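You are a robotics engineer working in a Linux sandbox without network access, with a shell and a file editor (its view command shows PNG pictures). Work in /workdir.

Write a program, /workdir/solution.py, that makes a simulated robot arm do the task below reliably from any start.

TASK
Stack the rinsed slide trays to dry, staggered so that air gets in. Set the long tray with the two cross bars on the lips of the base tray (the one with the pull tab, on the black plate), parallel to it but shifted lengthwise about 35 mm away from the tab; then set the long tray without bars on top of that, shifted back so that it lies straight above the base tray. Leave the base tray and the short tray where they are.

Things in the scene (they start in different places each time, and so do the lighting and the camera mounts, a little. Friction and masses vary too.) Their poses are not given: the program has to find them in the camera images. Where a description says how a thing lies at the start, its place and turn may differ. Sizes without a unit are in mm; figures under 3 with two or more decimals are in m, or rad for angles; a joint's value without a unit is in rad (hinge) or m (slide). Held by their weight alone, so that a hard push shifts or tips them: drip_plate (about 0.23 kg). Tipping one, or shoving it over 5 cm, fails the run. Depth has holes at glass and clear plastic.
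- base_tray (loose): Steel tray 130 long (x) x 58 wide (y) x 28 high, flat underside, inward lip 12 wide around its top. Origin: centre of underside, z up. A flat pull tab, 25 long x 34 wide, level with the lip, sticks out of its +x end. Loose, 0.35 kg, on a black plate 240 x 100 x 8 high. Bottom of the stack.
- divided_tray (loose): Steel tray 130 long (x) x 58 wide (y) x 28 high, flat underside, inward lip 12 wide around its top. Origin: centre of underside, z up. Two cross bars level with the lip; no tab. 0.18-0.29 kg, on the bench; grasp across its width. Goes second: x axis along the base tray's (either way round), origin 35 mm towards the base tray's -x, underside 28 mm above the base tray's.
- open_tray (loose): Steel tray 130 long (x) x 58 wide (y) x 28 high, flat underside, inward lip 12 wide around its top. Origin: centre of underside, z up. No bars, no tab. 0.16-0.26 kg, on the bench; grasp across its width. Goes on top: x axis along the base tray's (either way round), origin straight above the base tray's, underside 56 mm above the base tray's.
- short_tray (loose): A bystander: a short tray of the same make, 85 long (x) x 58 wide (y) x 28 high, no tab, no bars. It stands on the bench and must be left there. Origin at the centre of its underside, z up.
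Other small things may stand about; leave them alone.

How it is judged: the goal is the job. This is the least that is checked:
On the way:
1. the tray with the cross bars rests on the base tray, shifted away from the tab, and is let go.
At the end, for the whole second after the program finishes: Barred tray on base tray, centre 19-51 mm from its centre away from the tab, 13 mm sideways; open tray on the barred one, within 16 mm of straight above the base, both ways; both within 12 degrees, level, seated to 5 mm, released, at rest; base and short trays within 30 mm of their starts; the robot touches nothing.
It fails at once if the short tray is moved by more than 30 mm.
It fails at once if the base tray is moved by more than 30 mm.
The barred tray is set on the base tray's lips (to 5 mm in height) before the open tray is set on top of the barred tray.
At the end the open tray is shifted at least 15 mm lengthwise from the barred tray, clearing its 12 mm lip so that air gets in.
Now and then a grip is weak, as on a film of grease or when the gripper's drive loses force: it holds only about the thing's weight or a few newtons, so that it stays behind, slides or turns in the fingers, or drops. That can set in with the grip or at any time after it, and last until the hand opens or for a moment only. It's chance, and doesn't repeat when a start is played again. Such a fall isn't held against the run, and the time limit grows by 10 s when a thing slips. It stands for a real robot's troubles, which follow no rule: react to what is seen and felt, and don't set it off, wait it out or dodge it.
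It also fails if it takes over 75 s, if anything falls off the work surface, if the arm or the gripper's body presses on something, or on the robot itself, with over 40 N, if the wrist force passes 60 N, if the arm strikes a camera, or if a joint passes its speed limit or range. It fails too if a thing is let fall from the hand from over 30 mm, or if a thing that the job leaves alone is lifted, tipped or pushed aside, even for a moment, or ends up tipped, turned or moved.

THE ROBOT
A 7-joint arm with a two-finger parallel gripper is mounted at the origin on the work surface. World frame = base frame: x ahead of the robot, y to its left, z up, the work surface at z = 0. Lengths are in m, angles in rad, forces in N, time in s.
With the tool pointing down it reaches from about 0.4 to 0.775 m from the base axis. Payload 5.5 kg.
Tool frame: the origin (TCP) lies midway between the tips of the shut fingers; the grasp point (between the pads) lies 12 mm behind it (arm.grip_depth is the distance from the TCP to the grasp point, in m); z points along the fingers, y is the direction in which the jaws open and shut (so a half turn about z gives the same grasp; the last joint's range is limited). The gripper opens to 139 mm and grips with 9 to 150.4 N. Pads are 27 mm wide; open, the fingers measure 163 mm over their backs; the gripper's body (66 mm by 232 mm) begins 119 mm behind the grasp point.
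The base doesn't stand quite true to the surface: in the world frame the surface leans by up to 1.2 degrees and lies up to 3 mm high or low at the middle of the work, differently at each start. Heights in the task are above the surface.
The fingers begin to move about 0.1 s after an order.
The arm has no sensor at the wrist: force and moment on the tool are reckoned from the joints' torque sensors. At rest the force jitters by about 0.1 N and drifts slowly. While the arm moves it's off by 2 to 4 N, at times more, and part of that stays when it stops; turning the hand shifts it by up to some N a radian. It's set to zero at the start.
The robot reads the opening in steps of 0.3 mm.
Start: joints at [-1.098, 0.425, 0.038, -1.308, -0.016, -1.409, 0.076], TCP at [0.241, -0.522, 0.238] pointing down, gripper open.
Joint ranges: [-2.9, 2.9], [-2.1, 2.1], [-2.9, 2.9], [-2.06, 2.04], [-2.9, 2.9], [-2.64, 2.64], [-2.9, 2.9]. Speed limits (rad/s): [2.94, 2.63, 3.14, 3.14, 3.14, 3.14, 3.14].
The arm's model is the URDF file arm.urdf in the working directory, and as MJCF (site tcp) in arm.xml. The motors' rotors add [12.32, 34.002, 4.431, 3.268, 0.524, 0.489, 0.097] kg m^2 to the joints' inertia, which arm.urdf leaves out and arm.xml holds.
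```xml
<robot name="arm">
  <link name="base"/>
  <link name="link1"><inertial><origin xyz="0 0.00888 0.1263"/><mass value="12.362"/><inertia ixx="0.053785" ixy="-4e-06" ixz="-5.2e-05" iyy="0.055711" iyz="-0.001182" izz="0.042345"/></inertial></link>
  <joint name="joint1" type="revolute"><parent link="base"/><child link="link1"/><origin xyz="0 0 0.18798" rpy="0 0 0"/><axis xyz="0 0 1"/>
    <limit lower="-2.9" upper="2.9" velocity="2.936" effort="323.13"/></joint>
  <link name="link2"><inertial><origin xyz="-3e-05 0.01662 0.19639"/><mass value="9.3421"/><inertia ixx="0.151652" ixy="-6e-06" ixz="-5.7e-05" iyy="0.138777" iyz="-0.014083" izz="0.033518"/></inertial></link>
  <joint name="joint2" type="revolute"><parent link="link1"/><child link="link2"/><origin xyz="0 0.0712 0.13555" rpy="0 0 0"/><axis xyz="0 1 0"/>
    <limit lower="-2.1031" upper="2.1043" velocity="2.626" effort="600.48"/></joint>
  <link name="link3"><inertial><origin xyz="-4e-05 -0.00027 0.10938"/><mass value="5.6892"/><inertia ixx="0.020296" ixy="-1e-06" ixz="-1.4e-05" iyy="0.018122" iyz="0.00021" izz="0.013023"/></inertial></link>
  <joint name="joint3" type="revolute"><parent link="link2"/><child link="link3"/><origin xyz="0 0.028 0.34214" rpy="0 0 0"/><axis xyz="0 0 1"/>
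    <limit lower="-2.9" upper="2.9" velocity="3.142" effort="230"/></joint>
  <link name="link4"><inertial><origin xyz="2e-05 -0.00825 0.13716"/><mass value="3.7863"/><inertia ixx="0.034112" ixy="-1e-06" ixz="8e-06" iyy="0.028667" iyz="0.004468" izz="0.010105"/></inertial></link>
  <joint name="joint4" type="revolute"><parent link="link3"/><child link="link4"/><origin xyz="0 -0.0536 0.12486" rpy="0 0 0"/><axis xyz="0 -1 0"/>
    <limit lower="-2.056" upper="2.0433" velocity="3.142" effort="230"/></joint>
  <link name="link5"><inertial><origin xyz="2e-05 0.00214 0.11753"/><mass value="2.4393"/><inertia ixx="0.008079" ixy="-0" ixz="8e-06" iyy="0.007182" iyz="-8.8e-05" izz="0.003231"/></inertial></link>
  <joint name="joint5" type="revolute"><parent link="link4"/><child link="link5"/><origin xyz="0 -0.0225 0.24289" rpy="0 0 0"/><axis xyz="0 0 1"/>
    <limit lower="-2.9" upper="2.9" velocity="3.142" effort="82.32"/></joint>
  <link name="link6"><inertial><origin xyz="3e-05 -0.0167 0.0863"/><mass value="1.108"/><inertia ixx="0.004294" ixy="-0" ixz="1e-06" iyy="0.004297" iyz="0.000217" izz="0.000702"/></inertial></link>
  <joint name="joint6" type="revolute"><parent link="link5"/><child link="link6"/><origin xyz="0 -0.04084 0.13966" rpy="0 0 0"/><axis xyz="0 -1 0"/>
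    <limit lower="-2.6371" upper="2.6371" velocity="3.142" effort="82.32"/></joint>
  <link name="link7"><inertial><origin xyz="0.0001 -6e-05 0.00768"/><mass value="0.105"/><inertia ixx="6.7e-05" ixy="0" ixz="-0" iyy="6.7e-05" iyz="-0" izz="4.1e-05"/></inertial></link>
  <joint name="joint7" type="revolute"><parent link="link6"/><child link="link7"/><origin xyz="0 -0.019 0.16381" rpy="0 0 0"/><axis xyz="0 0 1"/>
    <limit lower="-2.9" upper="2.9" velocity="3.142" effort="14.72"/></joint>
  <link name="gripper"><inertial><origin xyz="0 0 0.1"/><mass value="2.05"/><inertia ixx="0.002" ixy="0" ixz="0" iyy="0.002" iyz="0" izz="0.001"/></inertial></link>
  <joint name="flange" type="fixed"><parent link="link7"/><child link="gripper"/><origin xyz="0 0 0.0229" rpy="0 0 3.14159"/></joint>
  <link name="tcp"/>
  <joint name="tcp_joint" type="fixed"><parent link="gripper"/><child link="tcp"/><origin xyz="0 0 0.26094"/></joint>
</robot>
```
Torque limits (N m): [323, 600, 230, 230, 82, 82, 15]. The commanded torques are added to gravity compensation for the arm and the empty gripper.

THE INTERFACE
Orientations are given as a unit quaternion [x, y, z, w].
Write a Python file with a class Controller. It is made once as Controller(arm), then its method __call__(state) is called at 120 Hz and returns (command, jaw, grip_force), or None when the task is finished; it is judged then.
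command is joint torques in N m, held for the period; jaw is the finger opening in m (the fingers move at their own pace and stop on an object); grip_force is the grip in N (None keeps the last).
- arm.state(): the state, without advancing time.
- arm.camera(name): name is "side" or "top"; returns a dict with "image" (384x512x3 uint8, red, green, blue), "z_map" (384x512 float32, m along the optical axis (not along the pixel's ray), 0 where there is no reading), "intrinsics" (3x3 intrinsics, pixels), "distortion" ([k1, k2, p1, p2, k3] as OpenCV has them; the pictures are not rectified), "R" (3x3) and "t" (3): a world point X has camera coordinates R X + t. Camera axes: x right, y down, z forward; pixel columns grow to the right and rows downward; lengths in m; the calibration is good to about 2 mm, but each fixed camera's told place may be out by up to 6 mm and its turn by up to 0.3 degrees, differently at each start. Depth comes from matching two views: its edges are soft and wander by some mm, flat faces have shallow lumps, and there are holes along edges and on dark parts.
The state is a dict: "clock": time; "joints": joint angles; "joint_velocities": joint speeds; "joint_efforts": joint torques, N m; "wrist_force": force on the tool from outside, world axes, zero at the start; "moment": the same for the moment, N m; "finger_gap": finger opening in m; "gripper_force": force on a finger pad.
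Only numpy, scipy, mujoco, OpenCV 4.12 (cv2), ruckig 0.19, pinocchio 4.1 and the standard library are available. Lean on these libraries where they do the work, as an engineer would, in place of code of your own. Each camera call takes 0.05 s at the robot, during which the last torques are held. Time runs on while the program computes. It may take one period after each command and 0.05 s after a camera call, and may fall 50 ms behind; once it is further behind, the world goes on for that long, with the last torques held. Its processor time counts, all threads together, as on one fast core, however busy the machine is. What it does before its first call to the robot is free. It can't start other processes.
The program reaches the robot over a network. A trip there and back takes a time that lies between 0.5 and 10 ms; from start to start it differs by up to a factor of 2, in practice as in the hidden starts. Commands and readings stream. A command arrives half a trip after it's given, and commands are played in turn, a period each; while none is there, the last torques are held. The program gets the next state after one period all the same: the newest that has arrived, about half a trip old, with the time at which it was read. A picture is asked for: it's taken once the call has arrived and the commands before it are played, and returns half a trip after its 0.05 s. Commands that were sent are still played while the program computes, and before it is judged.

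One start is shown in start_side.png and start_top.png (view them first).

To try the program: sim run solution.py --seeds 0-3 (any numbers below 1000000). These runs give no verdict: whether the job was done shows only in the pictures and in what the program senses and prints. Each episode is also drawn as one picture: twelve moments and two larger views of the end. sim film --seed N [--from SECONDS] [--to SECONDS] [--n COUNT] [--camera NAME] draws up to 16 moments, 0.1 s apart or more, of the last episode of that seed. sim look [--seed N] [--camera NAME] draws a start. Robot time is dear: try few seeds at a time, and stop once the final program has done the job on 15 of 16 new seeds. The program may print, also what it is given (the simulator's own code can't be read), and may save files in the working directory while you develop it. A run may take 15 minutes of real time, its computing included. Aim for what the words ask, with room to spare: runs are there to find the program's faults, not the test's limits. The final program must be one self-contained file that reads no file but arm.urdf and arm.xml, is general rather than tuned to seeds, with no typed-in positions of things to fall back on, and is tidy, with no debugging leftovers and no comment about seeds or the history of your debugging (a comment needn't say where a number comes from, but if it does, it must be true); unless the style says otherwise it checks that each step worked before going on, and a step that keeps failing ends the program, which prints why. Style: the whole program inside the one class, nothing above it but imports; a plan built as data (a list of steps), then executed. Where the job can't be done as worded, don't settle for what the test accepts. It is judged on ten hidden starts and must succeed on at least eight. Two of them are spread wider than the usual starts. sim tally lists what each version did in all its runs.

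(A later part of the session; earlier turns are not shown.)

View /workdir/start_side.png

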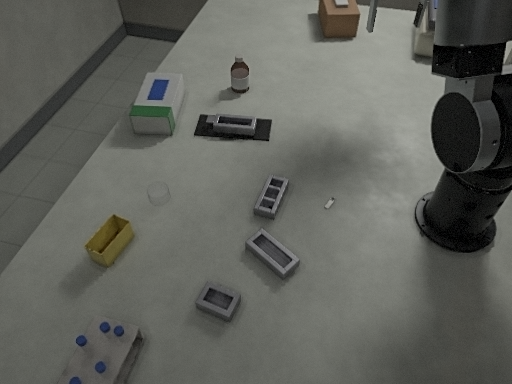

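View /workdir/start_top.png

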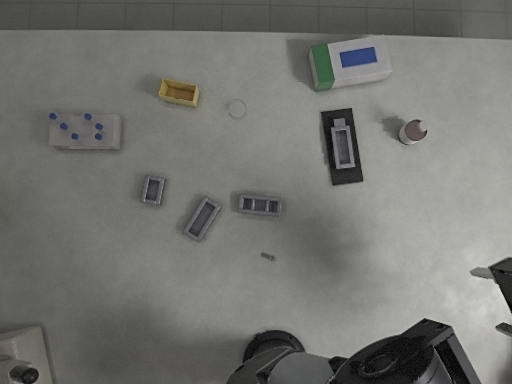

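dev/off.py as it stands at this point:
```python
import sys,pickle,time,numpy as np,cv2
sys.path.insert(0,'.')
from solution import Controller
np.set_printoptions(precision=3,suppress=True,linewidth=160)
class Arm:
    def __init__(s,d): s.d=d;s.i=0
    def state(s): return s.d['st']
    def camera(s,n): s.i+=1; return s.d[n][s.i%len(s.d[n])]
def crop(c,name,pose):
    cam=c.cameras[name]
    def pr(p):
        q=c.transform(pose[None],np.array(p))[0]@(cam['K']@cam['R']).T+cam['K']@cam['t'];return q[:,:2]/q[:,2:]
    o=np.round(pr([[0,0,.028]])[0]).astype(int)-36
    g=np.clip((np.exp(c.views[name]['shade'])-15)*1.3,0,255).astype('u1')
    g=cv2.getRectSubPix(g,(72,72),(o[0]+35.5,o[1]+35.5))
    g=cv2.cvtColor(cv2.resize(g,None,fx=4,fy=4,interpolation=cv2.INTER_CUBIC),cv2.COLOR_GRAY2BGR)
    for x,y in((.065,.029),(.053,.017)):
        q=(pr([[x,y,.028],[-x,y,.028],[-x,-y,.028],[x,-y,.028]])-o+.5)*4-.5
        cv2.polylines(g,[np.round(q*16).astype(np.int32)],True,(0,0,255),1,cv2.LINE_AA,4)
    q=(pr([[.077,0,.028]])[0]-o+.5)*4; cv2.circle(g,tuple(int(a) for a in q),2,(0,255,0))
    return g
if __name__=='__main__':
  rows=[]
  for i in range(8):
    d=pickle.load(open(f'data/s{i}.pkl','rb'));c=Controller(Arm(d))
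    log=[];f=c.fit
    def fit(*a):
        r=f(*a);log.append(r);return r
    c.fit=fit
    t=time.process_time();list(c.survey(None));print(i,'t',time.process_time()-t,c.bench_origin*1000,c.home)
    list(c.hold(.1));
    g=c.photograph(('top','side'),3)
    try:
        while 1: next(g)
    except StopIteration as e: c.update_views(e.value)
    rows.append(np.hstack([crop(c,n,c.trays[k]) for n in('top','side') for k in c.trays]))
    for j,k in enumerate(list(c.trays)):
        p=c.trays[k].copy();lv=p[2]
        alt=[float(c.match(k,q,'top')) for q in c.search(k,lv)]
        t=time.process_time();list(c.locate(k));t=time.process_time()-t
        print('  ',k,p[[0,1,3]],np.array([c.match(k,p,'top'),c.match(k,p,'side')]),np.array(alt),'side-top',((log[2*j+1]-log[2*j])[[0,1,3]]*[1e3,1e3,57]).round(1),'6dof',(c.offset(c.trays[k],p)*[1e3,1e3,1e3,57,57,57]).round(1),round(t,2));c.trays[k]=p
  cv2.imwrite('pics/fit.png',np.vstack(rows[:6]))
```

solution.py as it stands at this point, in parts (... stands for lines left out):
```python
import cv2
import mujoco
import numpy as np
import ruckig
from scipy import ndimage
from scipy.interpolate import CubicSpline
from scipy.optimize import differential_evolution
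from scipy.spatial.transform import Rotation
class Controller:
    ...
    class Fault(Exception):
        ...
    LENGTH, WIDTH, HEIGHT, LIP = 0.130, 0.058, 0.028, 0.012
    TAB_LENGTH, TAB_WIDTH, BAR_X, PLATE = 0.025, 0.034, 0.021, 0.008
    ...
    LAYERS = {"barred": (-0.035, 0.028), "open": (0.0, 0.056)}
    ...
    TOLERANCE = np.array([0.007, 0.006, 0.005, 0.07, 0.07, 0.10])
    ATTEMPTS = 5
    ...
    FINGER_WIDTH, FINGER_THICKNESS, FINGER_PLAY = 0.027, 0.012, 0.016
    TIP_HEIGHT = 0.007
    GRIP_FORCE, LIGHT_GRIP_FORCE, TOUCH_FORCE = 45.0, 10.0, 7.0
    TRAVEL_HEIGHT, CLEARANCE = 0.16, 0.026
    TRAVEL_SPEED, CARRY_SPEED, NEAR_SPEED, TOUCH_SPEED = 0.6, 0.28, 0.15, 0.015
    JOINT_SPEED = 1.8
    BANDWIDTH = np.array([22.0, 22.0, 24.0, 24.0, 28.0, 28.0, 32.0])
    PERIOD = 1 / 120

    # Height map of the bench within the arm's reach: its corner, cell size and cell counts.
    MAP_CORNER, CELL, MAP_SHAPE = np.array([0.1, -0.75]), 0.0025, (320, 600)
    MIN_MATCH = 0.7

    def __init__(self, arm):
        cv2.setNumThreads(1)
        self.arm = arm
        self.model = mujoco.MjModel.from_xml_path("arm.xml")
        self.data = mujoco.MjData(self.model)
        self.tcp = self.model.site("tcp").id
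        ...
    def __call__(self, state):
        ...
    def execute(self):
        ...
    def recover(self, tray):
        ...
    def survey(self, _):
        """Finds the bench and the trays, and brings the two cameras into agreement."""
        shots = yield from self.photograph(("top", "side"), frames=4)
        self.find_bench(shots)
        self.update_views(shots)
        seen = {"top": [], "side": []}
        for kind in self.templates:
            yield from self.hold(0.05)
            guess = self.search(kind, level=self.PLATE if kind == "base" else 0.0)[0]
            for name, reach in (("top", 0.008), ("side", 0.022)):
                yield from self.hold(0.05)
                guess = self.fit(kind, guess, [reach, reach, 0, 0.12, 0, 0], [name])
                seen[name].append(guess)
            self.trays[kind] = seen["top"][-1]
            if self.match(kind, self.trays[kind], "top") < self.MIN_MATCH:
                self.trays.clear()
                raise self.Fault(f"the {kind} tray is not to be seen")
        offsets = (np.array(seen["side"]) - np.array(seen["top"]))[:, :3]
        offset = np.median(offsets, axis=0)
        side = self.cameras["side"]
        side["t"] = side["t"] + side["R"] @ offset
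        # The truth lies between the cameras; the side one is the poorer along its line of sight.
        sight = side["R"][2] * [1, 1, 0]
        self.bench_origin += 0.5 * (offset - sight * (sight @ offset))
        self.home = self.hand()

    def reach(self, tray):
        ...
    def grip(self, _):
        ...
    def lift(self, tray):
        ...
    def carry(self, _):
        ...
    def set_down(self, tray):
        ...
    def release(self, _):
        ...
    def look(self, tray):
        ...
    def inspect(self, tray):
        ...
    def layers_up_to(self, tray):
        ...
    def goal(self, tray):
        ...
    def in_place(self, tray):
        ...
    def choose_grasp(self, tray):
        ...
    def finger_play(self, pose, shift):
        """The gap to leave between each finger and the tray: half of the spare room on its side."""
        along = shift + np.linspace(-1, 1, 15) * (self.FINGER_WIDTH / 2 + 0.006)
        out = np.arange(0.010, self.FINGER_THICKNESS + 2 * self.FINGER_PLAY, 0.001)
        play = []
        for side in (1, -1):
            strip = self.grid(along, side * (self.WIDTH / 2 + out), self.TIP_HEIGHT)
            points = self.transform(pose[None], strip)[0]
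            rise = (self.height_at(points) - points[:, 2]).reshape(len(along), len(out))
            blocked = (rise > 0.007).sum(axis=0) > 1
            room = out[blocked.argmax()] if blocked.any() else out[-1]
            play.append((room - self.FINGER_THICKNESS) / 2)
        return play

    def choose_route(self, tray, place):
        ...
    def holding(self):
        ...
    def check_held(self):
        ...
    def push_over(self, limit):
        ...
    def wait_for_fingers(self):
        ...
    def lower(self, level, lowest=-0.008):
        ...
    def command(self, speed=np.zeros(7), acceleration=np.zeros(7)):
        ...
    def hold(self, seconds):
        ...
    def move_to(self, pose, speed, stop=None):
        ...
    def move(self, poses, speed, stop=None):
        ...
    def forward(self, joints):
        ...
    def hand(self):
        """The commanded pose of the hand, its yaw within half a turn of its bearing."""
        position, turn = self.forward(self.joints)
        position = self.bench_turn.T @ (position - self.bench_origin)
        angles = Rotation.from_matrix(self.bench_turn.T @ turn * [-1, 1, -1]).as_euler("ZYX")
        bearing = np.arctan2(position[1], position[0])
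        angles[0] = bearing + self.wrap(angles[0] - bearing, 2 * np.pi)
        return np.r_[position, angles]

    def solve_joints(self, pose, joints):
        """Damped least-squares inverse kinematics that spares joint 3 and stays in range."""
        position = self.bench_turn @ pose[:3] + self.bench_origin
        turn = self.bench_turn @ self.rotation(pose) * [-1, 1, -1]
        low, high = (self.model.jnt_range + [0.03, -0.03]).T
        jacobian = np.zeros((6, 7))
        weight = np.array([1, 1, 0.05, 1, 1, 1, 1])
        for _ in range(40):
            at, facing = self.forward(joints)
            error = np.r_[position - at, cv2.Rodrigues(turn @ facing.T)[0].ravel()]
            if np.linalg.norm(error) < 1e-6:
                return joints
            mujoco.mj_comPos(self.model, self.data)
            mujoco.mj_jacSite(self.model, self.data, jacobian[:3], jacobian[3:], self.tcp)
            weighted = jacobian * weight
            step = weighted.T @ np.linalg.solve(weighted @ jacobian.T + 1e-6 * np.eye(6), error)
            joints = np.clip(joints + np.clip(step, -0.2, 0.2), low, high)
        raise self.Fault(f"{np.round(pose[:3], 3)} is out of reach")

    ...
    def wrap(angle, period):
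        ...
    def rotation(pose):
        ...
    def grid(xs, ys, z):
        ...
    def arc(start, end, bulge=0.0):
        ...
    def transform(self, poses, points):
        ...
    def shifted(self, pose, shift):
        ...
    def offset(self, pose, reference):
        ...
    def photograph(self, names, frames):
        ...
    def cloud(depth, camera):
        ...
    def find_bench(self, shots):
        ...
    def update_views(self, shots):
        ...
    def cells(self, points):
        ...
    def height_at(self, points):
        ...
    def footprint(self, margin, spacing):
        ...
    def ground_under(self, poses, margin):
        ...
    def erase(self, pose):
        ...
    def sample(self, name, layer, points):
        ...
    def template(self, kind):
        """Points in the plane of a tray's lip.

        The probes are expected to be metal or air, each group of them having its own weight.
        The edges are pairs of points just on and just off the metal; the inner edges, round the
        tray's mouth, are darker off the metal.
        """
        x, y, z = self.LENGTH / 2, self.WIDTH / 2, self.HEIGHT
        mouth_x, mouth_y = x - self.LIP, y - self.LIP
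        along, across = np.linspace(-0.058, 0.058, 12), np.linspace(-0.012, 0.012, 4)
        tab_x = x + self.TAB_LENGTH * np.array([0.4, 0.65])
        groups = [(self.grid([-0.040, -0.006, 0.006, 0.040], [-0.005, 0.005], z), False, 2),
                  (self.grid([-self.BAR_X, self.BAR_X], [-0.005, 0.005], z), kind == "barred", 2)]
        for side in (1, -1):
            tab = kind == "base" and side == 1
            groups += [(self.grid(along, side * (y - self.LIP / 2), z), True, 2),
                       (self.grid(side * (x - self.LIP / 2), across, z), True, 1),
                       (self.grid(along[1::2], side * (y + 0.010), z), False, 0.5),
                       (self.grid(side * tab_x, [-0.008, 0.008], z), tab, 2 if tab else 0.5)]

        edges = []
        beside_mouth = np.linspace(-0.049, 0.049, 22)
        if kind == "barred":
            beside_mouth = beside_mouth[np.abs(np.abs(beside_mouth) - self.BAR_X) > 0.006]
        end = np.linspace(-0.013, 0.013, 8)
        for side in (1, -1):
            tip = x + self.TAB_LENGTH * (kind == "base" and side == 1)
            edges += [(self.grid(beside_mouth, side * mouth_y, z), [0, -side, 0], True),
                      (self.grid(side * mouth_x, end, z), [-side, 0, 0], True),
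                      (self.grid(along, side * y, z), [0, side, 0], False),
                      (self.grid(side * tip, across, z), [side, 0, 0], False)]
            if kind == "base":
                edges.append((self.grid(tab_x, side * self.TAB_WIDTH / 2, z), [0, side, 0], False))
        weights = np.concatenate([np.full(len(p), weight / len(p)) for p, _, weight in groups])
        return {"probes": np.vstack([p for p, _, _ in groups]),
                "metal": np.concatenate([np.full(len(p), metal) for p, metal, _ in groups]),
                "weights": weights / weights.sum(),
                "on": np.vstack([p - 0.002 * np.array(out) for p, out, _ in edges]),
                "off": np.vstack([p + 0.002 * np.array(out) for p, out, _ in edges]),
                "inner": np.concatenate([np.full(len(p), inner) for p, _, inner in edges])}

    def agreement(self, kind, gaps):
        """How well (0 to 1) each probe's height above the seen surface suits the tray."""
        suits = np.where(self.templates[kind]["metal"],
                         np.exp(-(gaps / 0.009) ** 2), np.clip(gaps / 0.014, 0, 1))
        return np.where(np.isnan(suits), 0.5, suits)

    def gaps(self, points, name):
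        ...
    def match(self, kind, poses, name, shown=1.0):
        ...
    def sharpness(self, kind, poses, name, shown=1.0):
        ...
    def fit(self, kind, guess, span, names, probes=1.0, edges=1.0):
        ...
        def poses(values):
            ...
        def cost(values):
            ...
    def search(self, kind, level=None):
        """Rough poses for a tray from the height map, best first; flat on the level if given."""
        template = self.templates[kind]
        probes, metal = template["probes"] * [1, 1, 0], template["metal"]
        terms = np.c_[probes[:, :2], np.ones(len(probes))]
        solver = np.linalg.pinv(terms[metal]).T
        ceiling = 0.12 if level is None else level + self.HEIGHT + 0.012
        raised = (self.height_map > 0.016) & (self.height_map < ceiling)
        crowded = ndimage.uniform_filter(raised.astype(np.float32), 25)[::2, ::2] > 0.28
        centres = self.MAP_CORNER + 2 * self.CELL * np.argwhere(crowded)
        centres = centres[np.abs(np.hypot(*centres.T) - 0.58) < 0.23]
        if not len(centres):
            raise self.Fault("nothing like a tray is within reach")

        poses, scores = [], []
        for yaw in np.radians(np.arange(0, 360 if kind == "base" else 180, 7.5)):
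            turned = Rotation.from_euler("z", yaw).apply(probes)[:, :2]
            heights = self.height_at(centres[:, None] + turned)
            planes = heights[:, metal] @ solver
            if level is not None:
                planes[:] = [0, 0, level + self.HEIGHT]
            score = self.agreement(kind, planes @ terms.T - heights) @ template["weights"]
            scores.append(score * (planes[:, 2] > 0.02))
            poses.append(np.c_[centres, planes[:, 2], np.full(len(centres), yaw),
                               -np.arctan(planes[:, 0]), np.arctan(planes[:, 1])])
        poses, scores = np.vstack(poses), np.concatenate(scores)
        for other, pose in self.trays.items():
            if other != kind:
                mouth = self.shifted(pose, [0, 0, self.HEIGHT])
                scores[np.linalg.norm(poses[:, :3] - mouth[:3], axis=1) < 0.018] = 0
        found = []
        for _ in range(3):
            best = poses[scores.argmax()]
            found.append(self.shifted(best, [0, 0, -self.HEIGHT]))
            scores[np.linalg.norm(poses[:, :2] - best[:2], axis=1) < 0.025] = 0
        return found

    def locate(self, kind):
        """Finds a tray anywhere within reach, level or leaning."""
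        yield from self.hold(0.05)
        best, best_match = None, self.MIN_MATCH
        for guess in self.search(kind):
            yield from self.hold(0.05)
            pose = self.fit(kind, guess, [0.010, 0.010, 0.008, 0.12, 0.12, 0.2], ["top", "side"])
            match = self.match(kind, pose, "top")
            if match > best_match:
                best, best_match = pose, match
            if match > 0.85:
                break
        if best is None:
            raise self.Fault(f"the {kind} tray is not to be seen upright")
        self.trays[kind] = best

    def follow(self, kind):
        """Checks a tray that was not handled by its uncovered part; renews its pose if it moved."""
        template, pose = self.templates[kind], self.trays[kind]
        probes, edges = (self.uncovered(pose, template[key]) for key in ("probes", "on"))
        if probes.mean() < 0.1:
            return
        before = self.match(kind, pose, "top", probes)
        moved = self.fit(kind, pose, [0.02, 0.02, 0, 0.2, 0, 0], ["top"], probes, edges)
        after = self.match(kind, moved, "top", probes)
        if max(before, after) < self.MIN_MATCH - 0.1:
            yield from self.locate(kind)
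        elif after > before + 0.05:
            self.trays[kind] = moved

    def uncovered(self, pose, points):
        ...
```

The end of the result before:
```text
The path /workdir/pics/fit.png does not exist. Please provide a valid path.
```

```bash
cd /workdir; sed -i 's/^    log=\[\];f=c.fit/    c.MIN_MATCH=0.1;log=[];f=c.fit/' dev/off.py; OMP_NUM_THREADS=1 python3 dev/off.py
```

View /workdir/pics/fit.png

```text
0 t 0.20755211999999995 [-4.411 -0.323  2.248] [ 0.245 -0.518  0.243  2.004  0.011  0.001]
   base [ 0.543 -0.235  6.054] [0.771 0.645] [0.727 0.559 0.541] side-top [-7.7  5.1 -0.1] 6dof [ 2.  -0.6 -5.2  0.1 -0.4  0.8] 0.11
   barred [0.601 0.398 2.223] [0.7  0.89] [0.694 0.661 0.615] side-top [-9.2 -0.1  0.2] 6dof [ 0.4 -0.3 -2.5  0.1 -1.8 -0.1] 0.18
   open [ 0.557 -0.24   2.911] [0.809 0.69 ] [0.771 0.743 0.662] side-top [-20.1   0.9  -0.3] 6dof [ 167.8 -443.7   -2.8   21.1    0.3    1.6] 0.07
1 t 0.23906413199999998 [ 0.331 -2.135 10.387] [ 0.236 -0.519  0.232 -4.28   0.007 -0.017]
   base [ 0.438 -0.168  0.669] [0.816 0.736] [0.701 0.557 0.575] side-top [ 1.4 -5.5  0.6] 6dof [-0.3 -3.5 -5.4  0.4 -1.8 -5.3] 0.12
   barred [0.522 0.455 0.321] [0.686 0.702] [0.587 0.65  0.592] side-top [ 3.7 -7.8 -0.1] 6dof [-158.1 -276.5   -3.7    2.4   -0.2    2.7] 0.18
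   open [ 0.449 -0.162  0.665] [0.788 0.76 ] [0.675 0.733 0.71 ] side-top [ -8.7 -20.6   1.6] 6dof [-13.4  -2.3   2.1   1.1  -1.7  -5.9] 0.12
2 t 0.24007636199999993 [ 1.375  2.385 -3.956] [ 0.241 -0.52   0.248  2.004  0.009  0.012]
   base [ 0.617 -0.251  3.065] [0.75  0.716] [0.758 0.597 0.134] side-top [ 2.6  9.9 -0.3] 6dof [-1.   1.  -3.9 -0.3 -0.4 -0.7] 0.13
   barred [0.533 0.241 0.572] [0.694 0.701] [0.679 0.653 0.623] side-top [1.8 8.  1.1] 6dof [ 0.   1.6 -3.5  0.4 -0.7  4.2] 0.09
   open [0.623 0.346 2.52 ] [0.77 0.8 ] [0.73  0.785 0.705] side-top [-0.2  6.8 -0. ] 6dof [-345.8  487.     2.2   31.2   -1.6    2.9] 0.2
3 t 0.23871044200000036 [ -0.336   0.797 -10.309] [ 0.246 -0.522  0.244  2.004 -0.008  0.017]
   base [ 0.411 -0.21   0.389] [0.694 0.772] [0.779 0.599 0.54 ] side-top [-1.3  3.3 -0.5] 6dof [-0.8 -1.  -1.8 -0.1  0.4 -0.1] 0.27
   barred [ 0.434 -0.202  0.39 ] [0.585 0.674] [0.679 0.631 0.566] side-top [-10.6  -9.3  -0.6] 6dof [-26.4   2.1   2.    0.   -0.    6.1] 0.27
   open [0.451 0.069 2.477] [0.728 0.771] [0.731 0.73  0.688] side-top [-0.3  3.8 -0.1] 6dof [-0.7  0.2 -2.2 -0.3 -1.3  0.2] 0.22
4 t 0.2150670330000004 [1.616 1.624 7.488] [ 0.236 -0.524  0.232 -4.28   0.001 -0.014]
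   base [ 0.568 -0.162  5.749] [0.762 0.729] [0.733 0.583 0.589] side-top [4.5 5.2 0.4] 6dof [ 1.7 -0.1 -2.6 -0.   0.6  0.8] 0.13
   barred [0.639 0.161 1.277] [0.637 0.795] [0.621 0.608 0.624] side-top [2.7 3.9 0.7] 6dof [-0.5 -2.2 -2.7  1.1 -0.9 -2. ] 0.2
   open [ 0.583 -0.171  2.608] [0.797 0.736] [0.782 0.694 0.685] side-top [-8.9  6.2  0.4] 6dof [18.5  2.4  1.2 -7.5 -5.7 -1.7] 0.23
5 t 0.22935907799999988 [0.201 0.734 0.43 ] [ 0.241 -0.518  0.247  2.004  0.015  0.007]
   base [ 0.659 -0.215  0.018] [0.823 0.649] [0.726 0.636 0.223] side-top [3.3 2.7 1.3] 6dof [ 1.7 -2.3 -3.5 -0.3  0.6 -2.4] 0.2
   barred [0.589 0.139 0.104] [0.696 0.793] [0.698 0.631 0.631] side-top [0.1 3.3 0.7] 6dof [ 0.4  0.2 -2.9  0.4  0.1  1.8] 0.19
   open [ 0.667 -0.217  0.019] [0.843 0.804] [0.755 0.733 0.587] side-top [-2.1 -5.6  0. ] 6dof [-240.   527.3   -3.8   54.6    0.4   -0.6] 0.08
6 t 0.22704088700000025 [0.829 0.671 7.07 ] [ 0.237 -0.522  0.234 -4.28   0.004 -0.012]
   base [ 0.558 -0.137 -0.051] [0.848 0.702] [0.769 0.57  0.547] side-top [ 1.4  2.2 -0.2] 6dof [ 1.4 -0.3 -3.8 -0.  -0.7  2.9] 0.12
   barred [0.501 0.451 2.011] [0.677 0.558] [0.649 0.633 0.655] side-top [ 4.8  4.3 -0.3] 6dof [-196.   118.3   -5.1   12.3   -0.9   -2.1] 0.08
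   open [ 0.567 -0.139  3.086] [0.793 0.707] [0.722 0.704 0.686] side-top [-5.7 -4.3 -0.2] 6dof [ 1.  -1.6  5.6  2.6 -6.1  2.7] 0.14
7 t 0.19011094299999964 [ 1.673  1.283 -5.049] [ 0.242 -0.519  0.249  2.004  0.009  0.014]
   base [ 0.573 -0.174  5.824] [0.799 0.794] [0.731 0.567 0.559] side-top [ 3.6  3.6 -0.7] 6dof [ 1.2 -0.5 -2.7 -0.3  0.1  0.8] 0.11
   barred [0.56  0.131 0.886] [0.633 0.746] [0.65  0.653 0.636] side-top [ 3.   5.  -0.2] 6dof [ 0.3 -0.3 -3.8  0.1 -0.4  1.5] 0.19
   open [ 0.581 -0.179  2.677] [0.836 0.762] [0.767 0.694 0.687] side-top [-3.4  0.4  0.2] 6dof [ 1.7  0.8  3.7  1.5  2.7 -0.1] 0.1
```

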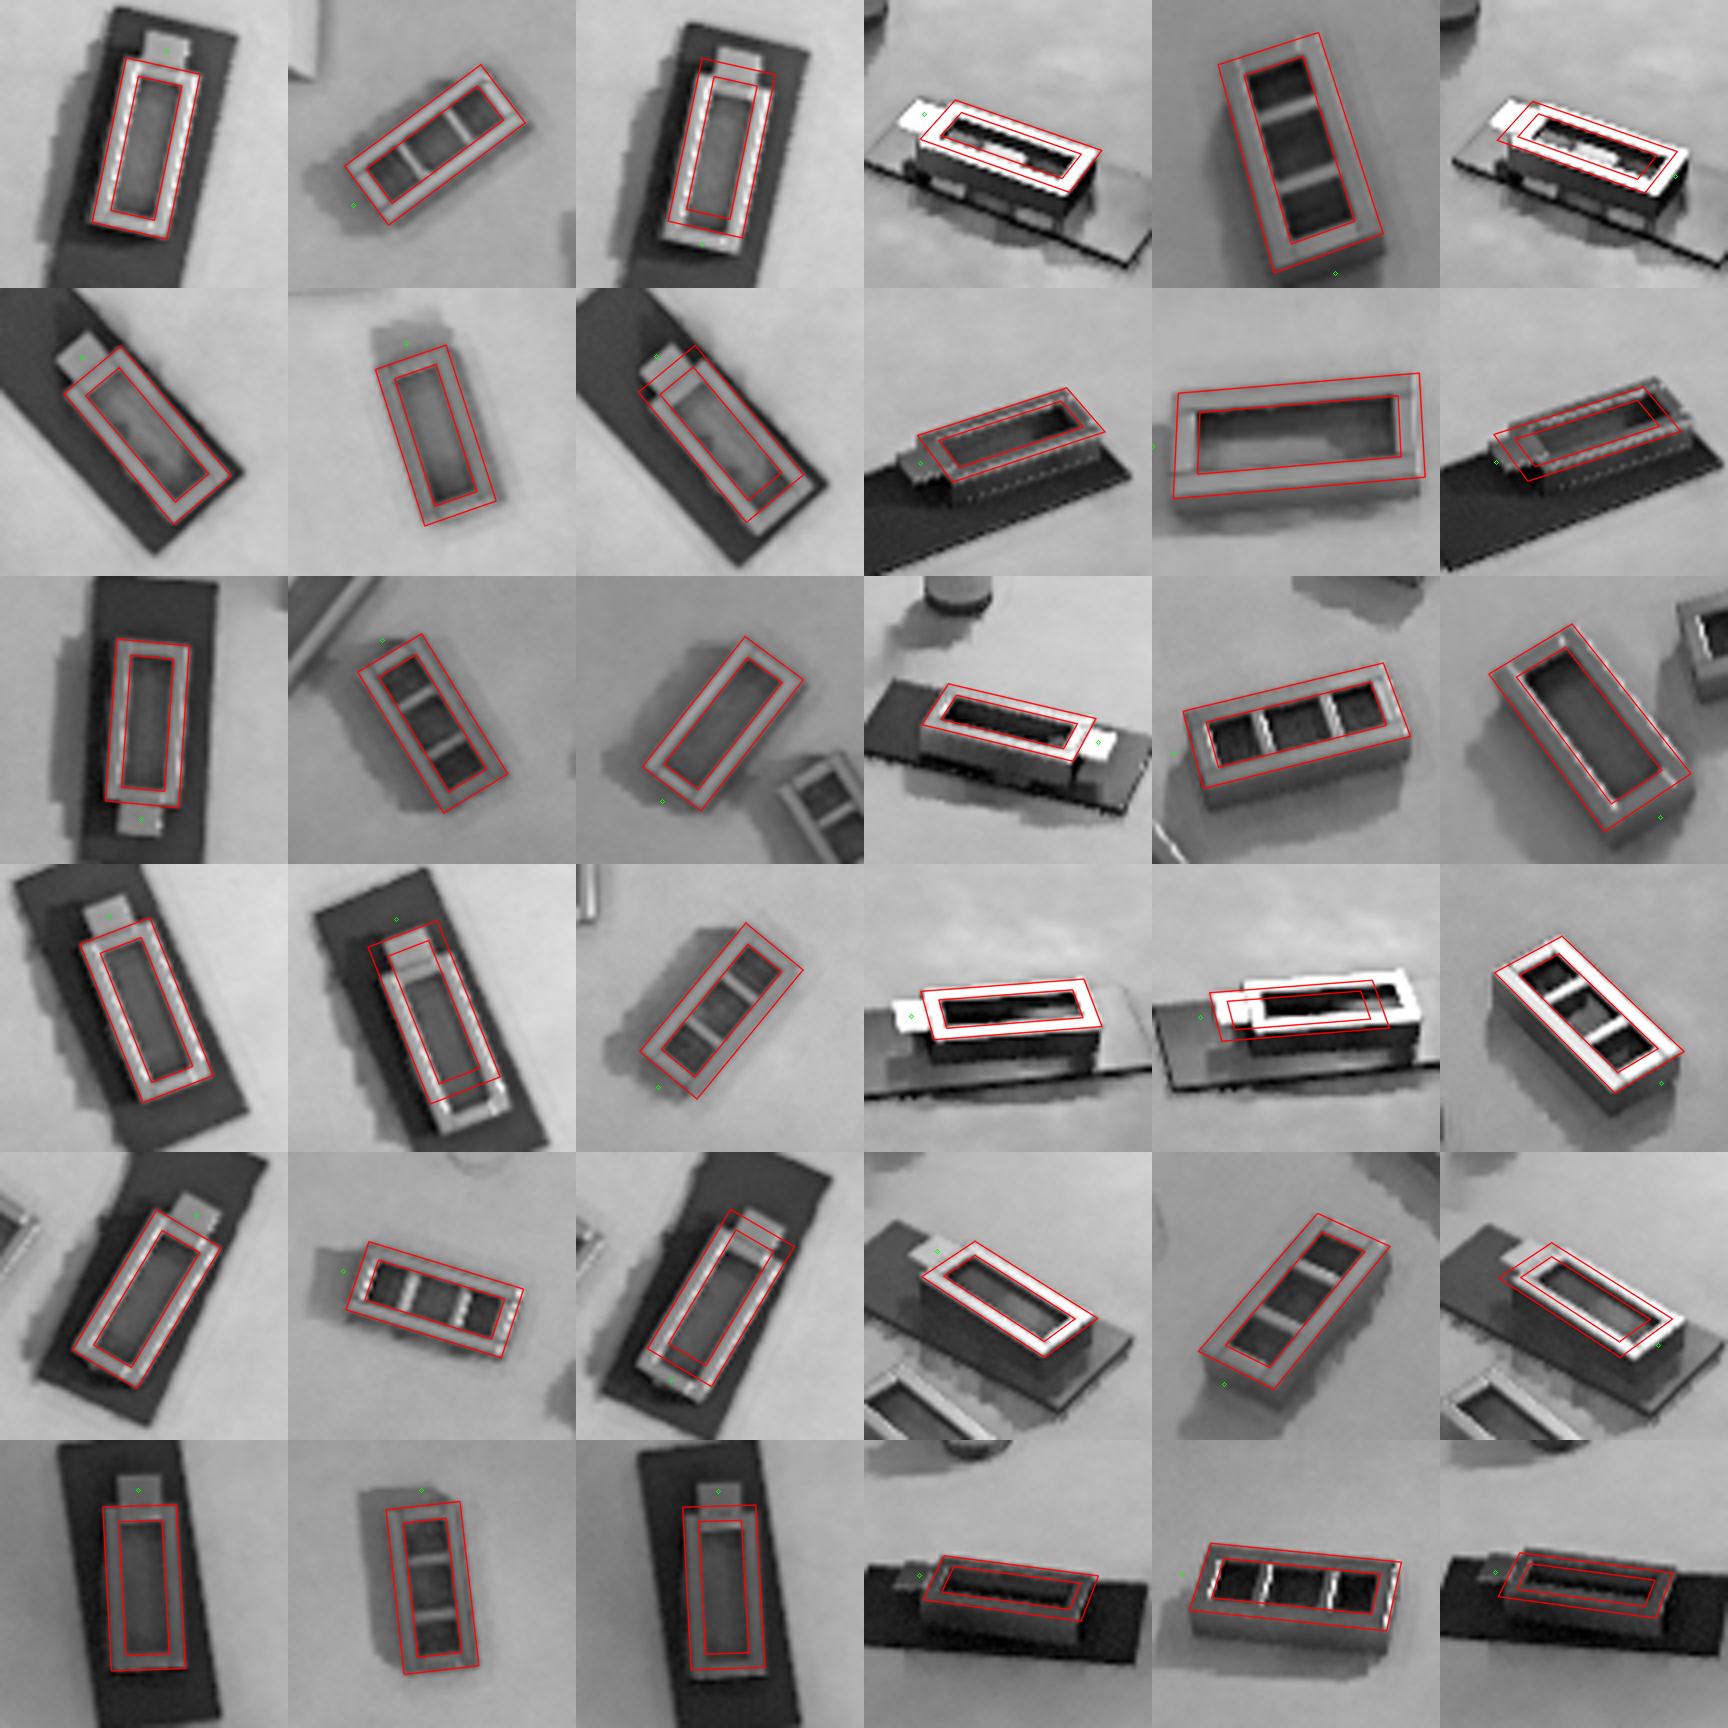

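```bash
cd /workdir; cat > dev/p1.py <<'E'
s=open('solution.py').read()
def rep(a,b,n=1):
    global s
    assert s.count(a)>=1,a
    s=s.replace(a,b)
def between(a,b,new):
    global s
    i=s.index(a);j=s.index(b,i);s=s[:i]+new+s[j:]
rep("[-1, 1, -1]","[1, -1, -1]")
rep("    MIN_MATCH = 0.7\n","    # Soft depth edges make a narrow lip read low by about this much.\n    LIP_SAG = 0.005\n    MIN_MATCH, MIN_BAR_CONTRAST = 0.7, 0.1\n")
between('        seen = {"top": []','        side = self.cameras','''        self.trays, offsets = {}, []
        for kind in self.templates:
            yield from self.locate(kind, level=self.PLATE if kind == "base" else 0.0)
            from_side = self.fit(kind, self.trays[kind], [0.022, 0.022, 0, 0.02, 0, 0], ["side"])
            offsets.append((from_side - self.trays[kind])[:3])
        offset = np.median(offsets, axis=0)
        if np.linalg.norm(offsets[0] - offset) < 0.007:
            offset = offsets[0]  # Agreement matters most at the base tray.
''')
between('        groups = [(self.grid([-0.040','        for side in (1, -1):\n            tab','''        groups = [(self.grid([-0.039, -0.004, 0.004, 0.039], [-0.004, 0.004], z), False, 3)]
''')
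rep("(x - self.LIP / 2), across, z), True, 1)","(x - self.LIP / 2), across, z), True, 1.5)")
rep('''        suits = np.where(self.templates[kind]["metal"],
                         np.exp(-(gaps / 0.009) ** 2), np.clip(gaps / 0.014, 0, 1))''','''        gaps = gaps - self.LIP_SAG
        suits = np.where(self.templates[kind]["metal"],
                         np.exp(-(gaps / 0.010) ** 2), np.clip(gaps / 0.012, 0, 1))''')
rep("planes = heights[:, metal] @ solver","planes = (heights[:, metal] + self.LIP_SAG) @ solver")
rep("for _ in range(3):\n            best","for _ in range(4):\n            best")
rep("axis=1) < 0.025] = 0","axis=1) < 0.04] = 0")
between("                mouth = self.shifted","        found = []",'''                apart = (poses[:, :3] - pose[:3]) @ self.rotation(pose) - [0, 0, self.HEIGHT]
                scores[np.all(np.abs(apart) < [0.07, 0.04, 0.013], axis=1)] = 0
''')
between("    def locate(","    def follow(",'''    def bar_contrast(self, pose):
        """How much brighter a tray's mouth is where the bars would be than on both sides of them."""
        along = np.add.outer([-self.BAR_X, self.BAR_X], [-0.009, -0.002, 0, 0.002, 0.009])
        points = self.grid(along.ravel(), np.linspace(-0.01, 0.01, 7), self.HEIGHT)
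        shade = self.sample("top", "shade", self.transform(pose[None], points))
        shade = shade.reshape(*along.shape, -1).mean(axis=2)
        return np.mean(shade[:, 1:-1].max(axis=1) - shade[:, [0, -1]].max(axis=1))

    def locate(self, kind, level=None):
        """Finds a tray anywhere within reach: flat on the level if given, else however it leans."""
        if level is None:
            span, names = [0.012, 0.010, 0.008, 0.14, 0.12, 0.2], ["top", "side"]
        else:
            span, names = [0.012, 0.010, 0, 0.14, 0, 0], ["top"]
        yield from self.hold(0.05)
        found = []
        for guess in self.search(kind, level):
            yield from self.hold(0.03)
            pose = self.fit(kind, guess, span, names)
            match = self.match(kind, pose, "top")
            barred = self.bar_contrast(pose) > self.MIN_BAR_CONTRAST
            if match > self.MIN_MATCH and barred == (kind == "barred"):
                found.append((match + 0.5 * self.sharpness(kind, pose[None], "top")[0], pose))
        if not found:
            raise self.Fault(f"the {kind} tray is not to be seen upright")
        self.trays[kind] = max(found, key=lambda option: option[0])[1]

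''')
open('solution.py','w').write(s)
s=open('dev/off.py').read()
between("    c.MIN_MATCH","    c.fit=fit",'''    f=c.fit;log=[]
    def fit(*a):
        r=f(*a);log.append((a[0],a[3],r));return r
''')
between("        alt=","        t=time.process_time();list(c.loc",'''        alt=' | '.join('%.2f %.2f %.2f'%(c.match(k,r,'top'),c.sharpness(k,r[None],'top')[0],c.bar_contrast(r)) for kk,n,r in log if kk==k and n==['top'])
''')
between("        print('  ',k","'6dof'","        print('  %6s'%k,alt,'side %.2f'%c.match(k,p,'side'),")
open('dev/off.py','w').write(s)
E
python3 dev/p1.py; head -9 dev/p1.py | head -8 > dev/hdr.py; OMP_NUM_THREADS=1 python3 dev/off.py
```

View /workdir/pics/fit.png

```text
0 t 0.33192814800000003 [-3.377  0.998  2.248] [ 0.243 -0.52   0.243 -1.138 -0.011 -0.001]
    base 0.95 0.86 -0.02 | 0.57 0.63 0.59 | 0.56 0.42 -0.34 | 0.54 0.15 -0.04 side 0.85 6dof [ 0.1 -0.2 -0.4  0.1 -0.2 -0.1] 0.3
  barred 0.96 0.71 0.59 | 0.93 0.71 -0.01 | 0.74 0.45 0.13 | 0.70 0.36 -0.10 side 0.97 6dof [-0.7  2.6  4.1 -0.  -1.  -0.8] 0.24
    open 0.93 0.72 -0.01 | 0.70 0.35 -0.09 | 0.68 0.37 -0.13 | 0.64 0.41 -0.05 side 0.97 6dof [-0.4 -0.2  2.7 -0.3  0.2  1.4] 0.28
1 t 0.33230024800000013 [ 0.357 -1.522 10.387] [ 0.236 -0.52   0.232 -1.138 -0.007  0.017]
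    base 0.94 0.71 -0.01 | 0.60 0.41 -0.03 | 0.66 0.27 -0.15 | 0.59 0.10 -0.02 side 0.87 6dof [ 0.2 -2.6 -2.   0.5 -2.  -5.3] 0.25
  barred 0.97 0.43 -0.03 | 0.92 0.53 0.60 | 0.74 0.27 -0.05 | 0.73 0.34 0.10 side 0.95 6dof [0.5 1.  0.3 0.3 0.1 2.9] 0.25
    open 0.97 0.42 -0.03 | 0.74 0.27 -0.05 | 0.74 0.29 -0.05 | 0.66 0.21 0.07 side 0.95 6dof [-277.5 -568.4    3.    21.    -1.4   -5. ] 0.25
2 t 0.32252683400000004 [ 1.575  3.    -3.956] [ 0.241 -0.521  0.248 -1.138 -0.009 -0.012]
    base 0.89 0.81 0.00 | 0.11 0.16 -0.02 | 0.56 0.33 -0.00 | 0.58 0.25 -0.34 side 0.89 6dof [ 0.4 -0.3 -0.9 -0.7 -0.8 -1.6] 0.3
  barred 0.96 0.63 0.57 | 0.95 0.63 -0.02 | 0.75 0.41 0.05 | 0.70 0.37 -0.09 side 0.95 6dof [-0.6  0.5  1.   0.1 -1.2  1.7] 0.28
    open 0.95 0.64 -0.02 | 0.70 0.36 -0.08 | 0.72 0.36 -0.06 | 0.65 0.40 -0.27 side 0.94 6dof [ 1.5  0.5  2.6  0.6 -0.9 -3.8] 0.3
3 t 0.3235517950000002 [ -0.061   0.908 -10.309] [ 0.246 -0.522  0.244 -1.138  0.008 -0.017]
    base 0.87 0.87 -0.02 | 0.62 0.16 -0.16 | 0.53 0.17 -0.35 | 0.50 0.38 0.33 side 0.90 6dof [-0.  -0.3 -0.4  0.  -0.4  0.1] 0.27
  barred 0.93 0.65 0.53 | 0.75 0.41 -0.07 | 0.74 0.41 -0.02 | 0.72 0.39 -0.15 side 0.94 6dof [-0.1 -0.1 -0.9 -0.  -0.8 -0.4] 0.24
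    open 0.75 0.40 -0.06 | 0.74 0.40 -0.02 | 0.67 0.23 -0.08 | 0.95 0.43 -0.02 side 0.94 6dof [ 2.5  0.1 -0.2 -0.3 -1.5  1.3] 0.29
4 t 0.32074960299999944 [2.72  1.559 7.488] [ 0.235 -0.524  0.232 -1.138 -0.001  0.014]
    base 0.93 0.86 0.01 | 0.55 0.19 -0.15 | 0.60 0.20 -0.10 | 0.53 0.23 -0.04 side 0.91 6dof [ 0.7  0.7 -0.7  0.1  0.1  2. ] 0.27
  barred 0.86 0.72 0.82 | 0.75 0.31 -0.09 | 0.76 0.33 -0.12 | 0.73 0.45 -0.03 side 0.95 6dof [-0.4  0.1 -1.4  0.9 -0.9 -0.5] 0.28
    open 0.75 0.31 -0.08 | 0.75 0.33 -0.12 | 0.62 0.43 -0.01 | 0.64 0.39 -0.06 side 0.71 6dof [ -98.9 -525.2    4.5  -52.2   -2.7   -1.5] 0.29
5 t 0.3155086020000004 [1.989 0.978 0.43 ] [ 0.239 -0.518  0.247 -1.138 -0.015 -0.007]
    base 0.95 0.63 -0.01 | 0.57 0.16 -0.17 | 0.58 0.15 -0.03 | 0.55 0.17 -0.06 side 0.84 6dof [-0.4  0.9  0.1  0.1  0.5  2.4] 0.29
  barred 0.94 0.58 0.52 | 0.97 0.45 0.00 | 0.76 0.37 -0.13 | 0.75 0.25 -0.04 side 0.89 6dof [-2.6  0.8 -1.3  0.3  2.1  1.5] 0.24
    open 0.97 0.44 0.00 | 0.75 0.25 -0.04 | 0.74 0.25 -0.03 | 0.64 0.20 0.14 side 0.88 6dof [-1.2  2.8 -2.4  0.6 -0.4  1.5] 0.27
6 t 0.33510057900000056 [0.827 0.749 7.07 ] [ 0.237 -0.522  0.234 -1.138 -0.004  0.012]
    base 0.94 0.70 -0.01 | 0.55 0.29 -0.06 | 0.61 0.46 -0.02 | 0.60 0.19 -0.27 side 0.87 6dof [ 0.4  0.9 -0.3  0.  -0.6  1.9] 0.26
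  barred 0.96 0.48 -0.02 | 0.91 0.54 0.61 | 0.72 0.33 -0.04 | 0.70 0.33 -0.04 side 0.98 6dof [-0.8  0.9 -0.5 -0.2  0.5  2.4] 0.27
    open 0.96 0.48 -0.02 | 0.72 0.32 -0.05 | 0.70 0.32 -0.03 | 0.72 0.07 0.14 side 0.85 6dof [-0.5 -2.9 -1.2 -1.2  1.2 -0.5] 0.23
7 t 0.27526054600000016 [ 1.668  1.264 -5.049] [ 0.242 -0.519  0.249 -1.138 -0.009 -0.014]
    base 0.94 0.83 -0.00 | 0.64 0.26 -0.23 | 0.60 0.31 0.21 | 0.54 0.16 -0.15 side 0.95 6dof [ 0.   0.4 -0.  -0.4 -0.   0.7] 0.28
  barred 0.93 0.65 0.59 | 0.93 0.52 -0.01 | 0.75 0.36 -0.04 | 0.71 0.35 -0.06 side 0.95 6dof [ 0.4  0.3 -1.4 -0.1  0.2  1.4] 0.24
    open 0.94 0.52 -0.01 | 0.75 0.36 -0.04 | 0.71 0.36 -0.06 | 0.66 0.30 -0.11 side 0.91 6dof [ 0.3  0.7 -2.4  0.  -0.1  1. ] 0.28
```

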